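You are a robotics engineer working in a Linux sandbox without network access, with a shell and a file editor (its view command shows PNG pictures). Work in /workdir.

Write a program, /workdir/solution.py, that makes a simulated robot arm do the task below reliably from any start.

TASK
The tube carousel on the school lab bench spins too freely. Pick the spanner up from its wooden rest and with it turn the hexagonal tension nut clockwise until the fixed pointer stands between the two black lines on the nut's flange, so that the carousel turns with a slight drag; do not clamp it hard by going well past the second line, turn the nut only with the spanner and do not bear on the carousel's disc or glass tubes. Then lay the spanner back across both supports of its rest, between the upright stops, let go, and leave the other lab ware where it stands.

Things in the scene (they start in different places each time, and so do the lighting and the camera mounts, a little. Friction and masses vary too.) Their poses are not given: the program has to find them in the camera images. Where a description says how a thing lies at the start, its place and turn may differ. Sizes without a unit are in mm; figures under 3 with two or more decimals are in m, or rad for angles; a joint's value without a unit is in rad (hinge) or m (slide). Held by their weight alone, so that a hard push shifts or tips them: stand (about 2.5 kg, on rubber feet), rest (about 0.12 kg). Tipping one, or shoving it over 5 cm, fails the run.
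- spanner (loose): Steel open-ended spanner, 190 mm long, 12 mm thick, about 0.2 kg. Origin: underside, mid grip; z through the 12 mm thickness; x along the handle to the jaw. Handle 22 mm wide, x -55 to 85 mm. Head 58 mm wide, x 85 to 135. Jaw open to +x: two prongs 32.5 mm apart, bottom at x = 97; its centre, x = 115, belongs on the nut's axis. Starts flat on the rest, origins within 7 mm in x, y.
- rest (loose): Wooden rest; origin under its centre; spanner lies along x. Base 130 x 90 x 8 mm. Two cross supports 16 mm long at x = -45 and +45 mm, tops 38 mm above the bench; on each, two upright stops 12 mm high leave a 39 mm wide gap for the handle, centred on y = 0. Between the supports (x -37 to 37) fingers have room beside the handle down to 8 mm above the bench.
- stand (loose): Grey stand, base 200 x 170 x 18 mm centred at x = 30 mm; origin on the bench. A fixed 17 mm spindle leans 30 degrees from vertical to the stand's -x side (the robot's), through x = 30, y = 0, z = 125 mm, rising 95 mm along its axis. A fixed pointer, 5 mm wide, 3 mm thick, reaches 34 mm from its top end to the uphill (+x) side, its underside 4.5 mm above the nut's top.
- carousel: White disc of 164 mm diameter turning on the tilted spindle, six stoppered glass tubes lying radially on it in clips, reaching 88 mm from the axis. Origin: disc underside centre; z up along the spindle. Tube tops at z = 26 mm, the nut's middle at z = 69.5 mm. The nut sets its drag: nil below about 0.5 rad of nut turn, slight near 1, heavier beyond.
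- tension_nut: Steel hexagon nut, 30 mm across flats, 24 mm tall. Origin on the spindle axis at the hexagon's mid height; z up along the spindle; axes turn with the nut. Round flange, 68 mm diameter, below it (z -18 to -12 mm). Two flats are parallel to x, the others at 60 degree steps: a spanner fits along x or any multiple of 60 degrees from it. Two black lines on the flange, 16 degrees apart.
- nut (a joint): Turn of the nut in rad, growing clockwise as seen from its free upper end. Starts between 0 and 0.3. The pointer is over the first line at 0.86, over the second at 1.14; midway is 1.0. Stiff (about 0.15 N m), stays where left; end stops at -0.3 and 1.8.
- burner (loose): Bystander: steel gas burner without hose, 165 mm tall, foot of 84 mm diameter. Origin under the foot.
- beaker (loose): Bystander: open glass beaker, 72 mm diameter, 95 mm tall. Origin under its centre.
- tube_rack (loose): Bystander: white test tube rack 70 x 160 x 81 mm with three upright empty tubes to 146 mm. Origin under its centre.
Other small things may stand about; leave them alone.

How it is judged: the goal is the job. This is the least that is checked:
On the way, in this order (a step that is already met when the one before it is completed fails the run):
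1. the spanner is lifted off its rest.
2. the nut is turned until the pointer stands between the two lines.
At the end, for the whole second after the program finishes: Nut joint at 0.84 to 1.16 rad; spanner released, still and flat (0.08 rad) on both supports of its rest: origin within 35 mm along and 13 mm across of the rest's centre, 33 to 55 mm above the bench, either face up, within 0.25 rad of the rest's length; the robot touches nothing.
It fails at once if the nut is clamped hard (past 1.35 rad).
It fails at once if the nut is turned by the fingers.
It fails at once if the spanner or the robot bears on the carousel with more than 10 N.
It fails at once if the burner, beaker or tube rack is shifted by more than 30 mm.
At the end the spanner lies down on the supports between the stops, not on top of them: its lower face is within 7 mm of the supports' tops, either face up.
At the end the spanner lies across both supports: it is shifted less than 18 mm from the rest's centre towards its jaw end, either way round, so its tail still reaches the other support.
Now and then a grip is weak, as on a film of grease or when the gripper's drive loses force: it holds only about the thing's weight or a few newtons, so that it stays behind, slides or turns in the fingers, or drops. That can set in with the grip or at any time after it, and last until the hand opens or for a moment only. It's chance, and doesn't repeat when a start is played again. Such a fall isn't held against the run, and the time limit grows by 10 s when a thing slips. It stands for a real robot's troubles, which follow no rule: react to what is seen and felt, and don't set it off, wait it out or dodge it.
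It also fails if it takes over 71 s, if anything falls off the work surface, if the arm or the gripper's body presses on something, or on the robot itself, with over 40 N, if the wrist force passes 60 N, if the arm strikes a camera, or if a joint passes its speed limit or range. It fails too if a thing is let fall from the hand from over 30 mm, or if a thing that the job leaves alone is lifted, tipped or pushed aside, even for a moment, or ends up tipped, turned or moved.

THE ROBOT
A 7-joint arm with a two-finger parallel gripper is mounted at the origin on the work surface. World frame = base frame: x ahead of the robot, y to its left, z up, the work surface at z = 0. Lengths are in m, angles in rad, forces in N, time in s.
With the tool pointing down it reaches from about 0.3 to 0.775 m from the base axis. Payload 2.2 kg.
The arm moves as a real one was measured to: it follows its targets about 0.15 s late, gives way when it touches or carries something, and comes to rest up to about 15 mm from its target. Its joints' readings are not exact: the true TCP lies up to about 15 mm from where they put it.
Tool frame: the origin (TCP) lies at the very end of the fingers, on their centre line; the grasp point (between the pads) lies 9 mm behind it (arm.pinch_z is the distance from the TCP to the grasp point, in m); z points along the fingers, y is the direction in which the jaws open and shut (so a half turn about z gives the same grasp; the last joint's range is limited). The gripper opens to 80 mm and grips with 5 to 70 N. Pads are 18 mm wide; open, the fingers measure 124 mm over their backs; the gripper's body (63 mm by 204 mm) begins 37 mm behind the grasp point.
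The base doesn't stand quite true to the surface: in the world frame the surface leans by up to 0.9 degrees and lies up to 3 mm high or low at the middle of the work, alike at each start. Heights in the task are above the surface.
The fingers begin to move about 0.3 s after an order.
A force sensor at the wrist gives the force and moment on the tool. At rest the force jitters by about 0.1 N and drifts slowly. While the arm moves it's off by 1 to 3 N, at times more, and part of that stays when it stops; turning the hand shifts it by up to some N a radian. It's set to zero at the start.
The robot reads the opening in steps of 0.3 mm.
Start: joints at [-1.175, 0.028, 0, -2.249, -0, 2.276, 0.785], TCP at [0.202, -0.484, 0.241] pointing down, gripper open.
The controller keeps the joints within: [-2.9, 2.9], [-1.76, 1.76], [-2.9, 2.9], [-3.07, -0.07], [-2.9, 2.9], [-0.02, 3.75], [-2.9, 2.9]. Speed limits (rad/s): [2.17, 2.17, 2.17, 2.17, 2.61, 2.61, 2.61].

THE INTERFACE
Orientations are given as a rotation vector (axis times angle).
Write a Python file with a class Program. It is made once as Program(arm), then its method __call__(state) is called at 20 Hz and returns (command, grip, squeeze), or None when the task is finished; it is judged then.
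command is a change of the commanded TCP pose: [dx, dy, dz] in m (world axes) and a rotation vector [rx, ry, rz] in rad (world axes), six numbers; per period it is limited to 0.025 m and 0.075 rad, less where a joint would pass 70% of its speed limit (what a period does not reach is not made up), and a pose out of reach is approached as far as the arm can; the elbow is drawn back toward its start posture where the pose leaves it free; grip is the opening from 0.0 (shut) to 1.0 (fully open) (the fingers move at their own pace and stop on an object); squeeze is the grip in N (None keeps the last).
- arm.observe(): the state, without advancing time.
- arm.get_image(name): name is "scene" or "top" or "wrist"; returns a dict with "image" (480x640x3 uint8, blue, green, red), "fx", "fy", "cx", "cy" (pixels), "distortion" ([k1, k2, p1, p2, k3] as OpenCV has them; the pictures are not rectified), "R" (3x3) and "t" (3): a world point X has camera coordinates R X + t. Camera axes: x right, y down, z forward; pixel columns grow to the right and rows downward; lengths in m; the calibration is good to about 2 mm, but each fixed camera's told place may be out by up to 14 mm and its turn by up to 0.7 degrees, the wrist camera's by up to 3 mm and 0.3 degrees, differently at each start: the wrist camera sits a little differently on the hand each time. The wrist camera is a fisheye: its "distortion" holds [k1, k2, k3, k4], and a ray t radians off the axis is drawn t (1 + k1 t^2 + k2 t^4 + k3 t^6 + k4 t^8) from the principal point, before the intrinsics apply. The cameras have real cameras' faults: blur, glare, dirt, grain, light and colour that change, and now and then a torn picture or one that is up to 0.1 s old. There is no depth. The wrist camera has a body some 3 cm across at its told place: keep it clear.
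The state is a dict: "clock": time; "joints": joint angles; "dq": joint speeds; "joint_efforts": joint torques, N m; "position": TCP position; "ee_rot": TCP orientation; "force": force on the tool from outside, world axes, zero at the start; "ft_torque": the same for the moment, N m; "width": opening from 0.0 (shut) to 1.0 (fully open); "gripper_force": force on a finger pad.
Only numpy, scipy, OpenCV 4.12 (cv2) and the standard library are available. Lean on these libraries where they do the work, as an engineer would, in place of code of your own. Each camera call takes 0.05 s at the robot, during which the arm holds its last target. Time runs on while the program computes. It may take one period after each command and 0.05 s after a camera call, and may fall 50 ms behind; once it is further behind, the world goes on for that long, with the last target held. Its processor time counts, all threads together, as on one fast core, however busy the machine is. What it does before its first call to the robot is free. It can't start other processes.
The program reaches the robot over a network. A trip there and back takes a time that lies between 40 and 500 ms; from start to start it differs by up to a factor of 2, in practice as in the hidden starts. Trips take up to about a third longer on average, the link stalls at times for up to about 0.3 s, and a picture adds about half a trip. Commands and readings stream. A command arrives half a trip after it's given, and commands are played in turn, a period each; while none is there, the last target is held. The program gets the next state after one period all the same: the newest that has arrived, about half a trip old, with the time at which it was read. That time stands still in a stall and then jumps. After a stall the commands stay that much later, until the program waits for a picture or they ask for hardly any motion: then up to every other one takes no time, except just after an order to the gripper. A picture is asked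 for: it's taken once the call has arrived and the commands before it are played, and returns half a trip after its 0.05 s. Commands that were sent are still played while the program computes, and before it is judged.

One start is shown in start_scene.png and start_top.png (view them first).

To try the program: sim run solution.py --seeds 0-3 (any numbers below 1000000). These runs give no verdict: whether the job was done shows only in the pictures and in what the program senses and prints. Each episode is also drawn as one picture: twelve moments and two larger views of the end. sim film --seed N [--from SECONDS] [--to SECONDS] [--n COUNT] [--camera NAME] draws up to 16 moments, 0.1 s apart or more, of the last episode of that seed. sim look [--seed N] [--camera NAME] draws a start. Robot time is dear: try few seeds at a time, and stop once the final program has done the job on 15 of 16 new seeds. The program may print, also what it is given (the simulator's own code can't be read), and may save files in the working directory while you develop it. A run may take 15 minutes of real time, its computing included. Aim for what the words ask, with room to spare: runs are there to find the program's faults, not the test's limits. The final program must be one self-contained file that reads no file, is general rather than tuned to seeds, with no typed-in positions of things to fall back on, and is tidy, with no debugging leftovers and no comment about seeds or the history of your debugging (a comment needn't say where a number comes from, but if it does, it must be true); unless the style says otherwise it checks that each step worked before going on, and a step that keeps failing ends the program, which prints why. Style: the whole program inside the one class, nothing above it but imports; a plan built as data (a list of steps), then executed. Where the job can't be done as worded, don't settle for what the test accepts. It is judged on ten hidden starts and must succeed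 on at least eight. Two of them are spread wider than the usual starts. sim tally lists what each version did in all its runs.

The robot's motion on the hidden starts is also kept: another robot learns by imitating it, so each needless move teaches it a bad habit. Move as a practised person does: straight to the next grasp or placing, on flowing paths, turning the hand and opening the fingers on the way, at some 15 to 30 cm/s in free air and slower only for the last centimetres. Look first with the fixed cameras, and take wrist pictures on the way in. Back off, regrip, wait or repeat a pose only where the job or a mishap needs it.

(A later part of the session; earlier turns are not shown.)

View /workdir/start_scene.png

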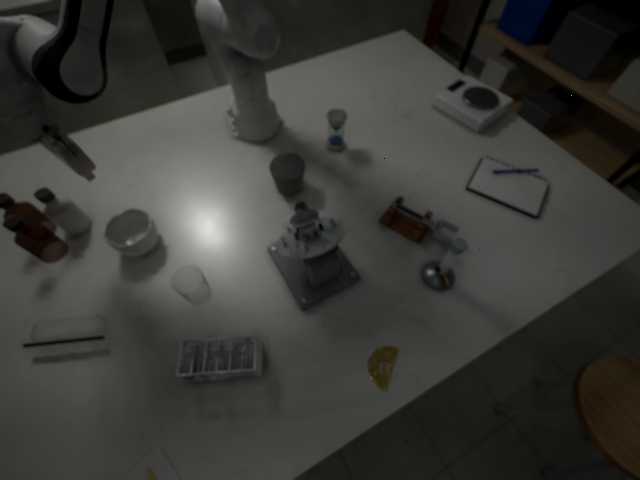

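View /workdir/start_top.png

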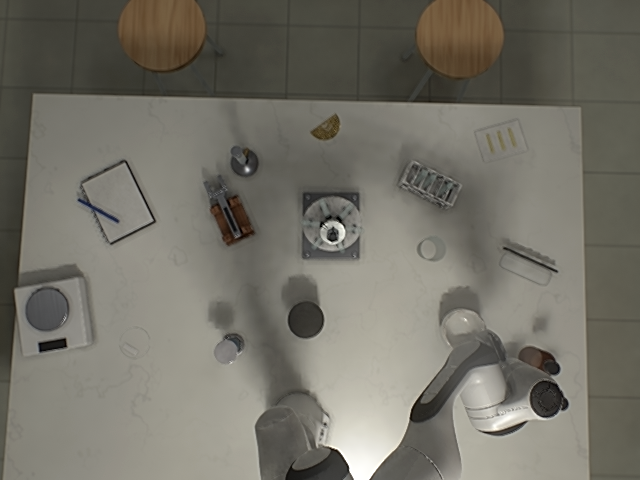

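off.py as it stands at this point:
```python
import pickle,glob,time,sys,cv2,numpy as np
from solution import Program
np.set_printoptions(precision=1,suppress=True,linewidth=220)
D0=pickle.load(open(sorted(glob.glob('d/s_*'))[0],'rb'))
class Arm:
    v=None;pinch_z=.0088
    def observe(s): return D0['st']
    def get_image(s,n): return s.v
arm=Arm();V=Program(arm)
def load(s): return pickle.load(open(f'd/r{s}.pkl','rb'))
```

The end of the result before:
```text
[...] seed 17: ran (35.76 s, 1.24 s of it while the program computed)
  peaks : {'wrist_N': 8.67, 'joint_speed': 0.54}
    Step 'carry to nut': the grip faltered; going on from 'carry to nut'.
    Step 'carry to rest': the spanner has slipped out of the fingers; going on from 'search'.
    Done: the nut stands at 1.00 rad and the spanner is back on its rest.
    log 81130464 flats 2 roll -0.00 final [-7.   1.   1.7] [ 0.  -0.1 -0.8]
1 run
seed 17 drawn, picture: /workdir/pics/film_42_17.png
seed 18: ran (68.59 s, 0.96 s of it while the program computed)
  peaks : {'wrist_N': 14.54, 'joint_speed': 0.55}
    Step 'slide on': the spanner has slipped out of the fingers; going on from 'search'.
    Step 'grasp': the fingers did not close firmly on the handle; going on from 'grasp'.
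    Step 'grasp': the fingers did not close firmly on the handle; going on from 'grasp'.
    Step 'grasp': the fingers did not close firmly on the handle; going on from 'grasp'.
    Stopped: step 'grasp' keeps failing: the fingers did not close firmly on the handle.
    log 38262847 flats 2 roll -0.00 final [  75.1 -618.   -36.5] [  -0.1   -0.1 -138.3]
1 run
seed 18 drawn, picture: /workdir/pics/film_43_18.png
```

```bash
cd /workdir && sed -n '18,80p' d/r18.txt; cat tr.py; python3 - <<'EOF'
from off import *
L=load(18)['L']
for l in L[::10]:
    st=l['st']
    if l['step'] in('search','grasp') and st['clock']>12: print('%.1f'%st['clock'],l['step'],st['position']*1000,l['aim'][:3,3]*1000,st['force'],'w%.1f'%(st['width']*80),'%.0f'%st['gripper_force'],np.round(st['joints'],2)*10)
EOF
```

View /workdir/pics/film_43_18.png

```text
10.62 == line up
11.14 INJECT
11.88 == slide on
12.34 !! the spanner has slipped out of the fingers
12.34 == search
15.18    FIND [ 639.5 -274.     9.1] [  -0.1    0.  -133. ] q0.68
17.81    span [-0.8  4.4  0.3] [0.  0.  0.7] q0.60
17.81 == grasp
27.91    span [-12.3  -1.4  -0.2] [-0.   0.1 -0. ] q0.66
30.16 !! the fingers did not close firmly on the handle
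30.16 == grasp
40.25    span [9.3 0.4 1.2] [ 0.1 -0.1  0.2] q0.67
42.34 !! the fingers did not close firmly on the handle
42.34 == grasp
52.42    span [-9.2 -0.4  0. ] [-0.1  0.3 -0.1] q0.64
54.57 !! the fingers did not close firmly on the handle
54.57 == grasp
64.85    span [9.3 0.7 1.6] [ 0.1 -0.1  0.2] q0.64
67.00 !! the fingers did not close firmly on the handle
from off import *
s,a,b,n=sys.argv[1],float(sys.argv[2]),float(sys.argv[3]),int(sys.argv[4])
for l in load(s)['L'][::n]:
    st=l['st']
    if a<=st['clock']<=b:
        R=V.pose(rotvec=st['ee_rot'])[:3,:3]
        print('%.2f %-9s'%(st['clock'],l['step'][:9]),'z%.0f'%(st['position'][2]*1000),'miss',R.T@l['miss'][:3]*1000,np.degrees(R.T@l['miss'][3:]),'trim',R.T@l['trim'][:3]*1000,'F',R.T@st['force'],'M',(R.T@st['ft_torque']*100).round().astype(int),'g%.1f/%.0f'%(st['width']*80,st['gripper_force']),*((l['j'][0]*1000,'%.2f'%l['j'][1]) if l['j'] and abs(l['j'][0]).max()<.15 else ()))
12.4 search [ 676.  -248.9  214.1] [ 672.4 -246.4  222.6] [ 0.2 -0.3  0.3] w0.6 0 [ -3.8   4.5   0.4 -19.4   1.9  29.1 -13. ]
12.9 search [ 679.4 -246.1  250.5] [ 670.4 -245.7  270.2] [-0.2 -0.2  0.9] w19.4 0 [ -2.9   3.9  -0.6 -19.1   1.1  28.2 -10.6]
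13.4 search [ 669.4 -243.   275.1] [ 662.6 -243.1  288.6] [ 0.4 -0.1 -0.1] w49.3 0 [ -1.4   3.6  -2.1 -18.5   0.   26.   -5.4]
13.9 search [ 656.1 -241.5  291.5] [ 644.5 -237.1  294.4] [ 0.  -0.2  0. ] w49.6 0 [ -0.8   3.8  -2.8 -17.1  -0.2  23.    0.6]
14.4 search [ 639.1 -236.8  291.6] [ 615.3 -227.4  292.1] [-0.1 -0.6  0.6] w49.6 0 [ -0.9   4.1  -2.9 -16.2   0.6  20.8   5.2]
14.9 search [ 613.  -228.8  289.9] [ 600.5 -224.2  290. ] [ 0.2 -0.4 -0.7] w49.6 0 [ -1.1   3.6  -2.8 -16.8   0.9  20.2   7.2]
16.3 search [ 599.4 -257.   294.4] [ 612.5 -285.8  287.7] [-0.3 -0.2 -0.1] w49.6 0 [ -2.1   3.4  -2.3 -16.9   0.9  20.2   6.4]
16.8 search [ 615.7 -293.5  278.3] [ 615.  -298.4  253.4] [-0.  -0.8 -1.1] w49.6 0 [ -3.6   4.8  -1.1 -15.    0.9  19.4   0.6]
17.2 search [ 613.7 -296.7  207.1] [ 615.1 -298.9  165.4] [ 0.6 -0.9 -0.7] w49.6 0 [ -4.4   5.8  -0.2 -15.1   0.6  19.8  -4.4]
17.9 grasp [ 615.4 -299.1  146.2] [ 615.5 -299.3  136.8] [ 0.3 -0.2 -0.5] w49.6 0 [ -4.5   6.6  -0.1 -15.4   0.4  21.   -5.3]
18.4 grasp [ 615.1 -299.2  128.6] [ 616.2 -299.7  124.9] [-0.1 -0.  -0.3] w49.6 0 [ -4.5   6.9  -0.1 -15.4   0.4  21.3  -4.3]
18.9 grasp [ 615.6 -299.8  121.8] [ 616.5 -300.   117.6] [ 0.1 -0.7 -0.2] w49.6 0 [ -4.5   7.   -0.2 -15.4   0.4  21.4  -2.6]
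19.4 grasp [ 615.9 -300.   114.9] [ 616.8 -300.2  111.8] [ 0.3 -0.3  0.2] w49.6 0 [ -4.3   7.1  -0.3 -15.4   0.6  21.6  -1. ]
19.9 grasp [ 616.  -299.9  109.3] [ 617.1 -300.3  106.8] [ 0.  -0.7  0. ] w49.6 0 [ -4.3   7.2  -0.4 -15.4   0.7  21.7   0.6]
20.4 grasp [ 616.7 -300.3  104.8] [ 617.3 -300.5  102.3] [0.2 0.3 0.1] w49.6 0 [ -4.2   7.3  -0.5 -15.4   0.7  21.7   2.2]
20.9 grasp [ 617.6 -300.7  100.3] [ 617.5 -300.6   98.2] [-0.5  0.1  0.2] w49.6 0 [ -4.1   7.4  -0.6 -15.3   0.8  21.7   3.7]
21.4 grasp [ 617.8 -300.8   96.3] [ 617.6 -300.7   94.3] [-0.1 -0.9  0.3] w49.6 0 [ -4.1   7.5  -0.6 -15.3   0.8  21.8   5.3]
21.9 grasp [ 618.  -301.    92.5] [ 617.8 -300.8   90.7] [ 0.2 -0.1  0.1] w49.6 0 [ -4.1   7.5  -0.7 -15.3   0.9  21.8   6.9]
22.4 grasp [ 618.1 -301.1   89. ] [ 617.9 -300.9   87.2] [-0.   0.4  0.2] w49.6 0 [ -4.    7.6  -0.7 -15.3   0.9  21.9   8.5]
22.9 grasp [ 618.2 -301.2   85.5] [ 618.1 -301.    83.7] [0.1 0.1 0.1] w49.6 0 [ -4.    7.7  -0.7 -15.3   0.9  21.9  10.1]
23.4 grasp [ 618.3 -301.2   82.1] [ 618.2 -301.1   80.4] [ 0.2 -0.  -0.1] w49.6 0 [ -4.    7.7  -0.7 -15.3   1.   22.   11.6]
23.9 grasp [ 618.2 -301.2   78.8] [ 618.3 -301.2   77.1] [-0.1 -0.3 -0.3] w49.6 0 [ -4.    7.8  -0.7 -15.3   1.   22.   13.3]
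24.4 grasp [ 618.3 -301.2   75.4] [ 618.4 -301.3   73.8] [ 0.3 -0.   0.1] w49.6 0 [ -4.    7.8  -0.8 -15.2   1.   22.1  14.9]
24.9 grasp [ 618.3 -301.3   72.2] [ 618.5 -301.4   70.6] [ 0.3  0.3 -0.1] w49.6 0 [ -4.    7.9  -0.8 -15.2   1.   22.1  16.4]
25.4 grasp [ 618.4 -301.3   68.9] [ 618.6 -301.4   67.2] [-0.1  0.3 -0.1] w49.6 0 [ -4.    8.   -0.8 -15.2   1.   22.2  18. ]
25.9 grasp [ 618.5 -301.4   65.5] [ 618.7 -301.5   63.7] [ 0.2 -0.4  0.1] w49.6 0 [ -4.    8.   -0.8 -15.2   1.1  22.2  19.6]
26.4 grasp [ 618.6 -301.4   61.9] [ 618.8 -301.6   60. ] [ 0.3 -0.3  0.1] w49.6 0 [ -4.    8.1  -0.8 -15.2   1.1  22.3  21.2]
26.9 grasp [ 618.7 -301.5   58.1] [ 618.9 -301.6   55.8] [0.5 0.4 0.1] w49.6 0 [ -4.    8.2  -0.8 -15.1   1.1  22.3  22.8]
27.4 grasp [ 619.6 -301.5   54.4] [ 619.  -301.7   50. ] [0.6 0.7 1.5] w49.6 0 [ -3.9   8.3  -0.8 -15.1   1.1  22.4  24.4]
28.1 grasp [ 623.5 -301.4   52.6] [ 620.  -300.3   43.8] [1.3 2.4 8.8] w49.6 0 [ -3.9   8.3  -0.8 -15.1   1.1  22.5  25.8]
28.6 grasp [ 622.2 -304.3   52.5] [ 620.2 -300.    54.5] [-0.8 -1.2  4.4] w49.6 0 [ -4.    8.3  -0.8 -15.1   1.   22.5  25.5]
29.1 grasp [ 622.5 -304.1   52.5] [ 620.2 -300.    54.5] [-0.5 -1.6  4.4] w6.0 0 [ -4.1   8.3  -0.6 -15.    0.8  22.5  25.5]
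29.6 grasp [ 622.7 -303.6   52.6] [ 620.2 -300.    54.5] [-0.2 -1.5  4.3] w0.3 0 [ -4.2   8.3  -0.5 -15.    0.7  22.5  25.5]
30.1 grasp [ 623.8 -301.4   52.8] [ 620.2 -300.    54.5] [-0.1 -1.4  3.3] w23.5 0 [ -4.3   8.3  -0.3 -15.    0.6  22.5  25.4]
30.6 grasp [ 622.  -298.1   54.8] [ 621.6 -298.1   58.8] [-0.4 -0.4  0.5] w49.6 0 [ -4.4   8.3  -0.2 -15.1   0.5  22.4  25. ]
31.1 grasp [ 621.1 -296.6   58.9] [ 622.3 -297.2   60.4] [0.2 0.2 0.3] w49.6 0 [ -4.6   8.2   0.1 -15.1   0.3  22.3  23.7]
31.6 grasp [ 621.9 -296.3   61.3] [ 622.7 -296.5   61.3] [0.3 0.3 0.1] w49.6 0 [ -4.8   8.1   0.4 -15.1   0.   22.3  22. ]
31.9 grasp [ 622.2 -295.9   61.6] [ 623.1 -296.    61.9] [-0.  -0.1 -0. ] w49.6 0 [ -4.9   8.1   0.5 -15.1  -0.1  22.3  20.9]
32.6 grasp [ 622.7 -295.5   62.3] [ 623.4 -295.6   62.3] [ 0.2  0.1 -0.5] w49.6 0 [ -5.    8.1   0.7 -15.1  -0.3  22.3  19.4]
33.1 grasp [ 623.1 -295.1   62.7] [ 623.7 -295.1   62.6] [ 0.1 -0.2  0.1] w49.6 0 [ -5.1   8.1   0.8 -15.1  -0.4  22.3  17.7]
33.6 grasp [ 623.5 -294.8   63. ] [ 624.  -294.8   62.6] [ 0.4  0.2 -0.3] w49.6 0 [ -5.2   8.1   0.9 -15.1  -0.5  22.3  16.1]
34.1 grasp [ 623.8 -294.4   63.3] [ 624.3 -294.4   62.6] [-0.  -0.  -0.2] w49.6 0 [ -5.3   8.1   1.  -15.1  -0.5  22.3  14.5]
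34.5 grasp [ 624.  -294.1   63.5] [ 624.5 -294.1   62.4] [ 0.2 -0.4 -0. ] w49.6 0 [ -5.3   8.1   1.  -15.1  -0.6  22.3  12.9]
35.0 grasp [ 624.2 -293.8   63.6] [ 624.7 -293.8   62.1] [ 0.4 -0.2  0. ] w49.6 0 [ -5.3   8.1   1.1 -15.1  -0.6  22.3  11.3]
35.6 grasp [ 624.2 -293.4   63. ] [ 624.9 -293.5   61.7] [ 0.2 -0.5 -0.5] w49.6 0 [ -5.3   8.1   1.1 -15.1  -0.6  22.3   9.7]
36.1 grasp [ 622.1 -295.6   60.5] [ 625.1 -293.3   61.2] [-0.3 -3.2 -0.7] w49.6 0 [ -5.4   8.2   1.1 -15.1  -0.6  22.3   8.1]
36.5 grasp [ 622.3 -294.7   60. ] [ 625.3 -293.    60.5] [-0.9 -4.1 -1.6] w49.6 0 [ -5.4   8.2   1.1 -15.1  -0.7  22.3   6.6]
37.1 grasp [ 626.5 -288.2   61.2] [ 625.4 -292.8   59.6] [ 1.  -3.2 -0.5] w49.6 0 [ -5.4   8.2   1.2 -15.1  -0.7  22.3   5. ]
37.5 grasp [ 626.6 -288.9   60.5] [ 625.6 -292.6   58.6] [-0.  -0.3 -0.1] w49.6 0 [ -5.4   8.2   1.2 -15.1  -0.7  22.3   3.4]
38.0 grasp [ 625.2 -292.    57.9] [ 625.8 -292.4   57.3] [ 0.2 -0.1  0.2] w49.6 0 [ -5.4   8.3   1.2 -15.   -0.7  22.3   1.8]
38.5 grasp [ 625.4 -292.5   56.9] [ 625.9 -292.2   55.6] [-0.2 -0.3 -0.2] w49.6 0 [ -5.4   8.3   1.2 -15.   -0.7  22.3   0.2]
39.1 grasp [ 624.9 -292.5   55. ] [ 626.  -292.    53.4] [ 0.7 -0.6  0. ] w49.6 0 [ -5.4   8.3   1.2 -15.   -0.7  22.3  -1.4]
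39.5 grasp [ 625.4 -293.    54.8] [ 626.1 -291.8   49.8] [-0.1 -0.8  2.6] w49.6 0 [ -5.4   8.4   1.2 -15.   -0.8  22.3  -3. ]
40.3 grasp [ 629.1 -296.2   51.8] [ 625.5 -292.6   43.7] [-5.2 -3.  12. ] w49.6 0 [ -5.5   8.4   1.2 -14.9  -0.8  22.5  -5. ]
40.9 grasp [ 629.7 -295.9   52. ] [ 625.5 -292.6   53.8] [-1.  -1.9  6.7] w44.8 0 [ -5.4   8.4   1.2 -14.9  -0.8  22.6  -4.9]
41.3 grasp [ 630.7 -293.7   52.2] [ 625.5 -292.6   53.8] [ 1.4 -1.9  5.6] w1.0 0 [ -5.2   8.4   1.  -14.9  -0.5  22.6  -4.7]
41.9 grasp [ 631.1 -293.    52.3] [ 625.5 -292.6   53.8] [ 1.9 -0.7  5.6] w0.3 0 [ -5.1   8.4   0.8 -14.9  -0.4  22.6  -4.7]
42.3 grasp [ 628.8 -293.2   52.7] [ 625.3 -292.8   54.6] [ 2.3 -0.3  5.3] w33.4 0 [ -5.    8.3   0.7 -15.   -0.3  22.6  -4.6]
42.8 grasp [ 620.8 -292.4   55.2] [ 624.2 -294.2   59. ] [ 0.7 -0.5  1.4] w49.6 0 [ -4.9   8.2   0.5 -15.2  -0.   22.4  -4. ]
43.4 grasp [ 619.7 -293.1   58. ] [ 623.7 -294.8   60.7] [-0.2 -0.4  0.4] w49.6 0 [ -4.6   8.1   0.2 -15.2   0.2  22.3  -2.4]
43.8 grasp [ 620.7 -294.    60.9] [ 623.3 -295.3   61.7] [-0.1 -0.6 -0.1] w49.6 0 [ -4.5   8.1  -0.  -15.2   0.4  22.3  -0.9]
44.3 grasp [ 621.3 -294.9   62.3] [ 623.  -295.7   62.5] [ 0.1 -0.4 -0.2] w49.6 0 [ -4.3   8.1  -0.2 -15.2   0.6  22.3   0.6]
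44.8 grasp [ 621.9 -295.6   63.4] [ 622.7 -296.    63. ] [ 0.3 -0.4 -0.1] w49.6 0 [ -4.2   8.1  -0.3 -15.2   0.7  22.3   2.1]
45.3 grasp [ 621.9 -296.    63.7] [ 622.4 -296.3   63.3] [ 0.3 -0.6  0.5] w49.6 0 [ -4.1   8.1  -0.4 -15.2   0.8  22.3   3.7]
45.9 grasp [ 621.8 -296.3   63.9] [ 622.2 -296.6   63.4] [-0.2 -0.5  0. ] w49.6 0 [ -4.1   8.1  -0.5 -15.2   0.8  22.3   5.3]
46.3 grasp [ 621.7 -296.6   64. ] [ 622.  -296.8   63.4] [-0.1 -0.5 -0.3] w49.6 0 [ -4.    8.1  -0.6 -15.2   0.9  22.3   6.8]
46.8 grasp [ 621.5 -296.8   64.1] [ 621.8 -297.1   63.3] [ 0.7 -0.1 -0.1] w49.6 0 [ -4.    8.1  -0.6 -15.2   0.9  22.3   8.4]
47.4 grasp [ 621.3 -297.1   64.1] [ 621.6 -297.3   63.1] [-0.2  0.2  0.3] w49.6 0 [ -4.    8.1  -0.7 -15.2   1.   22.3  10. ]
47.9 grasp [ 620.9 -297.1   63.3] [ 621.5 -297.5   62.7] [ 0.4 -0.1  0.4] w49.6 0 [ -4.    8.1  -0.7 -15.2   1.   22.3  11.6]
48.4 grasp [ 620.5 -297.3   62.5] [ 621.3 -297.7   62.2] [-0.2 -0.3  0.6] w49.6 0 [ -3.9   8.1  -0.7 -15.2   1.   22.3  13.2]
48.9 grasp [ 620.8 -297.6   61.8] [ 621.2 -297.9   61.6] [ 0.  -0.2 -0.3] w49.6 0 [ -3.9   8.1  -0.7 -15.2   1.   22.3  14.8]
49.4 grasp [ 621.1 -298.    60.9] [ 621.  -298.1   60.8] [-0.3  0.1  0.2] w49.6 0 [ -3.9   8.1  -0.7 -15.1   1.   22.3  16.4]
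49.8 grasp [ 620.9 -298.1   60.1] [ 620.9 -298.2   59.8] [ 0.2 -0.1  0.1] w49.6 0 [ -3.9   8.2  -0.8 -15.1   1.   22.3  17.8]
50.4 grasp [ 620.8 -298.2   59.1] [ 620.8 -298.4   58.5] [ 0.1  0.2 -0.1] w49.6 0 [ -3.9   8.2  -0.8 -15.1   1.   22.3  19.4]
50.8 grasp [ 620.4 -298.2   58. ] [ 620.6 -298.5   56.9] [-0.1 -0.1  0. ] w49.6 0 [ -3.9   8.2  -0.8 -15.1   1.1  22.3  21. ]
51.4 grasp [ 620.2 -298.3   56.2] [ 620.5 -298.7   54.7] [ 0.1 -0.4  0.3] w49.6 0 [ -3.9   8.2  -0.8 -15.1   1.1  22.3  22.7]
51.9 grasp [ 620.9 -298.1   55.3] [ 620.4 -298.8   50.9] [0.3 0.6 2. ] w49.6 0 [ -3.9   8.3  -0.8 -15.1   1.1  22.3  24.3]
52.6 grasp [ 625.5 -299.1   52.7] [ 621.2 -297.9   44.7] [0.5 2.5 9.1] w49.6 0 [ -3.9   8.4  -0.8 -15.    1.1  22.5  26.1]
53.1 grasp [ 625.  -300.9   52.8] [ 621.2 -297.9   54.6] [-1.1 -0.1  4.1] w44.8 0 [ -3.9   8.4  -0.8 -15.    1.   22.5  25.9]
53.6 grasp [ 624.5 -301.7   52.6] [ 621.2 -297.9   54.6] [-1.4 -0.9  5.3] w1.0 0 [ -4.    8.4  -0.6 -15.    0.9  22.5  25.8]
54.1 grasp [ 624.3 -301.9   52.7] [ 621.2 -297.9   54.6] [-0.7 -2.   4.5] w0.3 0 [ -4.1   8.3  -0.5 -15.    0.7  22.5  25.8]
54.6 grasp [ 625.3 -299.5   52.9] [ 621.4 -297.7   55.4] [ 0.4 -1.6  3.4] w33.4 0 [ -4.3   8.3  -0.3 -15.    0.6  22.5  25.6]
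55.1 grasp [ 621.2 -294.9   55.2] [ 622.5 -296.4   59.3] [-0.   0.1 -0.1] w49.6 0 [ -4.4   8.2  -0.1 -15.2   0.4  22.4  25. ]
55.6 grasp [ 621.6 -295.2   60.2] [ 623.  -295.8   60.7] [ 0.2 -0.4 -0.2] w49.6 0 [ -4.7   8.1   0.2 -15.2   0.2  22.3  23.5]
56.1 grasp [ 622.1 -294.9   61.1] [ 623.4 -295.3   61.6] [0.  0.3 0.3] w49.6 0 [ -4.8   8.1   0.4 -15.2  -0.   22.3  22. ]
56.6 grasp [ 622.6 -294.6   62.1] [ 623.7 -295.    62.2] [ 0.  -0.2  0.1] w49.6 0 [ -5.    8.1   0.6 -15.2  -0.2  22.3  20.5]
57.1 grasp [ 622.9 -294.3   62.4] [ 623.9 -294.6   62.6] [ 0.2 -0.1 -0.1] w49.6 0 [ -5.1   8.1   0.7 -15.2  -0.3  22.3  18.9]
57.6 grasp [ 623.3 -294.1   62.8] [ 624.2 -294.3   62.8] [-0.1 -0.1  0. ] w49.6 0 [ -5.1   8.1   0.8 -15.2  -0.4  22.3  17.3]
58.1 grasp [ 623.6 -293.9   63.2] [ 624.4 -294.1   62.8] [-0.4 -0.3 -0.2] w49.6 0 [ -5.2   8.1   0.9 -15.2  -0.5  22.3  15.8]
58.6 grasp [ 624.  -293.7   63.6] [ 624.6 -293.8   62.7] [-0.5 -0.4  0.1] w49.6 0 [ -5.3   8.1   1.  -15.2  -0.5  22.3  14.2]
59.1 grasp [ 624.  -293.4   63.7] [ 624.8 -293.6   62.5] [-0.4 -0.6  0.1] w49.6 0 [ -5.3   8.1   1.  -15.2  -0.6  22.3  12.6]
59.6 grasp [ 624.  -293.2   63.8] [ 624.9 -293.5   62.3] [-0.3 -0.1 -0. ] w49.6 0 [ -5.3   8.1   1.  -15.2  -0.6  22.3  11.2]
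60.1 grasp [ 624.3 -293.3   63.1] [ 625.1 -293.3   61.9] [-0.1  0.1  0.3] w49.6 0 [ -5.3   8.1   1.1 -15.2  -0.6  22.3  10.1]
60.6 grasp [ 625.8 -293.2   61. ] [ 625.3 -293.1   61.3] [-0.2 -0.3 -0.1] w49.6 0 [ -5.3   8.2   1.1 -15.1  -0.6  22.3   8.4]
61.1 grasp [ 626.  -293.2   60.8] [ 625.4 -292.9   60.6] [ 0.1 -0.1  0.2] w49.6 0 [ -5.4   8.2   1.1 -15.   -0.6  22.3   6.7]
61.6 grasp [ 625.9 -293.    60.4] [ 625.5 -292.7   59.8] [-0.3 -0.5  0.4] w49.6 0 [ -5.4   8.2   1.2 -15.   -0.6  22.3   5. ]
62.1 grasp [ 625.6 -292.6   59.4] [ 625.7 -292.6   58.8] [ 0.2 -0.4  0.1] w49.6 0 [ -5.4   8.2   1.2 -15.   -0.6  22.3   3.4]
62.6 grasp [ 625.4 -292.3   58.4] [ 625.8 -292.4   57.5] [-0.1 -0.4  0.2] w49.6 0 [ -5.4   8.3   1.2 -15.   -0.7  22.3   1.8]
63.1 grasp [ 625.2 -291.9   57. ] [ 625.9 -292.3   55.9] [-0.1 -0.3 -0.1] w49.6 0 [ -5.4   8.3   1.2 -15.   -0.7  22.3   0.2]
63.6 grasp [ 625.7 -292.    55.1] [ 626.  -292.1   53.7] [-0.3 -0.9  0.1] w49.6 0 [ -5.4   8.3   1.2 -15.   -0.7  22.3  -1.4]
64.1 grasp [ 626.  -292.8   54.7] [ 626.1 -292.    50.2] [-0.5 -0.7  2.1] w49.6 0 [ -5.4   8.4   1.2 -15.   -0.7  22.3  -2.9]
64.6 grasp [ 626.1 -294.8   53.9] [ 625.8 -292.4   44.4] [-1.6 -2.7  7.4] w49.6 0 [ -5.4   8.4   1.2 -14.9  -0.7  22.3  -4.5]
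65.3 grasp [ 628.1 -294.6   53.6] [ 625.4 -292.9   55.3] [ 1.4 -1.6  5.2] w49.6 0 [ -5.4   8.4   1.2 -14.9  -0.7  22.3  -4.9]
65.8 grasp [ 629.2 -293.4   53.7] [ 625.4 -292.9   55.3] [ 1.6 -0.9  5.8] w10.2 0 [ -5.3   8.4   1.  -14.9  -0.5  22.3  -4.8]
66.3 grasp [ 629.4 -293.    53.7] [ 625.4 -292.9   55.3] [ 2.5 -0.8  5.4] w0.3 0 [ -5.1   8.4   0.9 -14.9  -0.3  22.3  -4.8]
66.8 grasp [ 629.6 -292.5   53.8] [ 625.4 -292.9   55.3] [2.3 0.3 5.4] w19.4 0 [ -5.1   8.4   0.8 -14.9  -0.3  22.3  -4.7]
```

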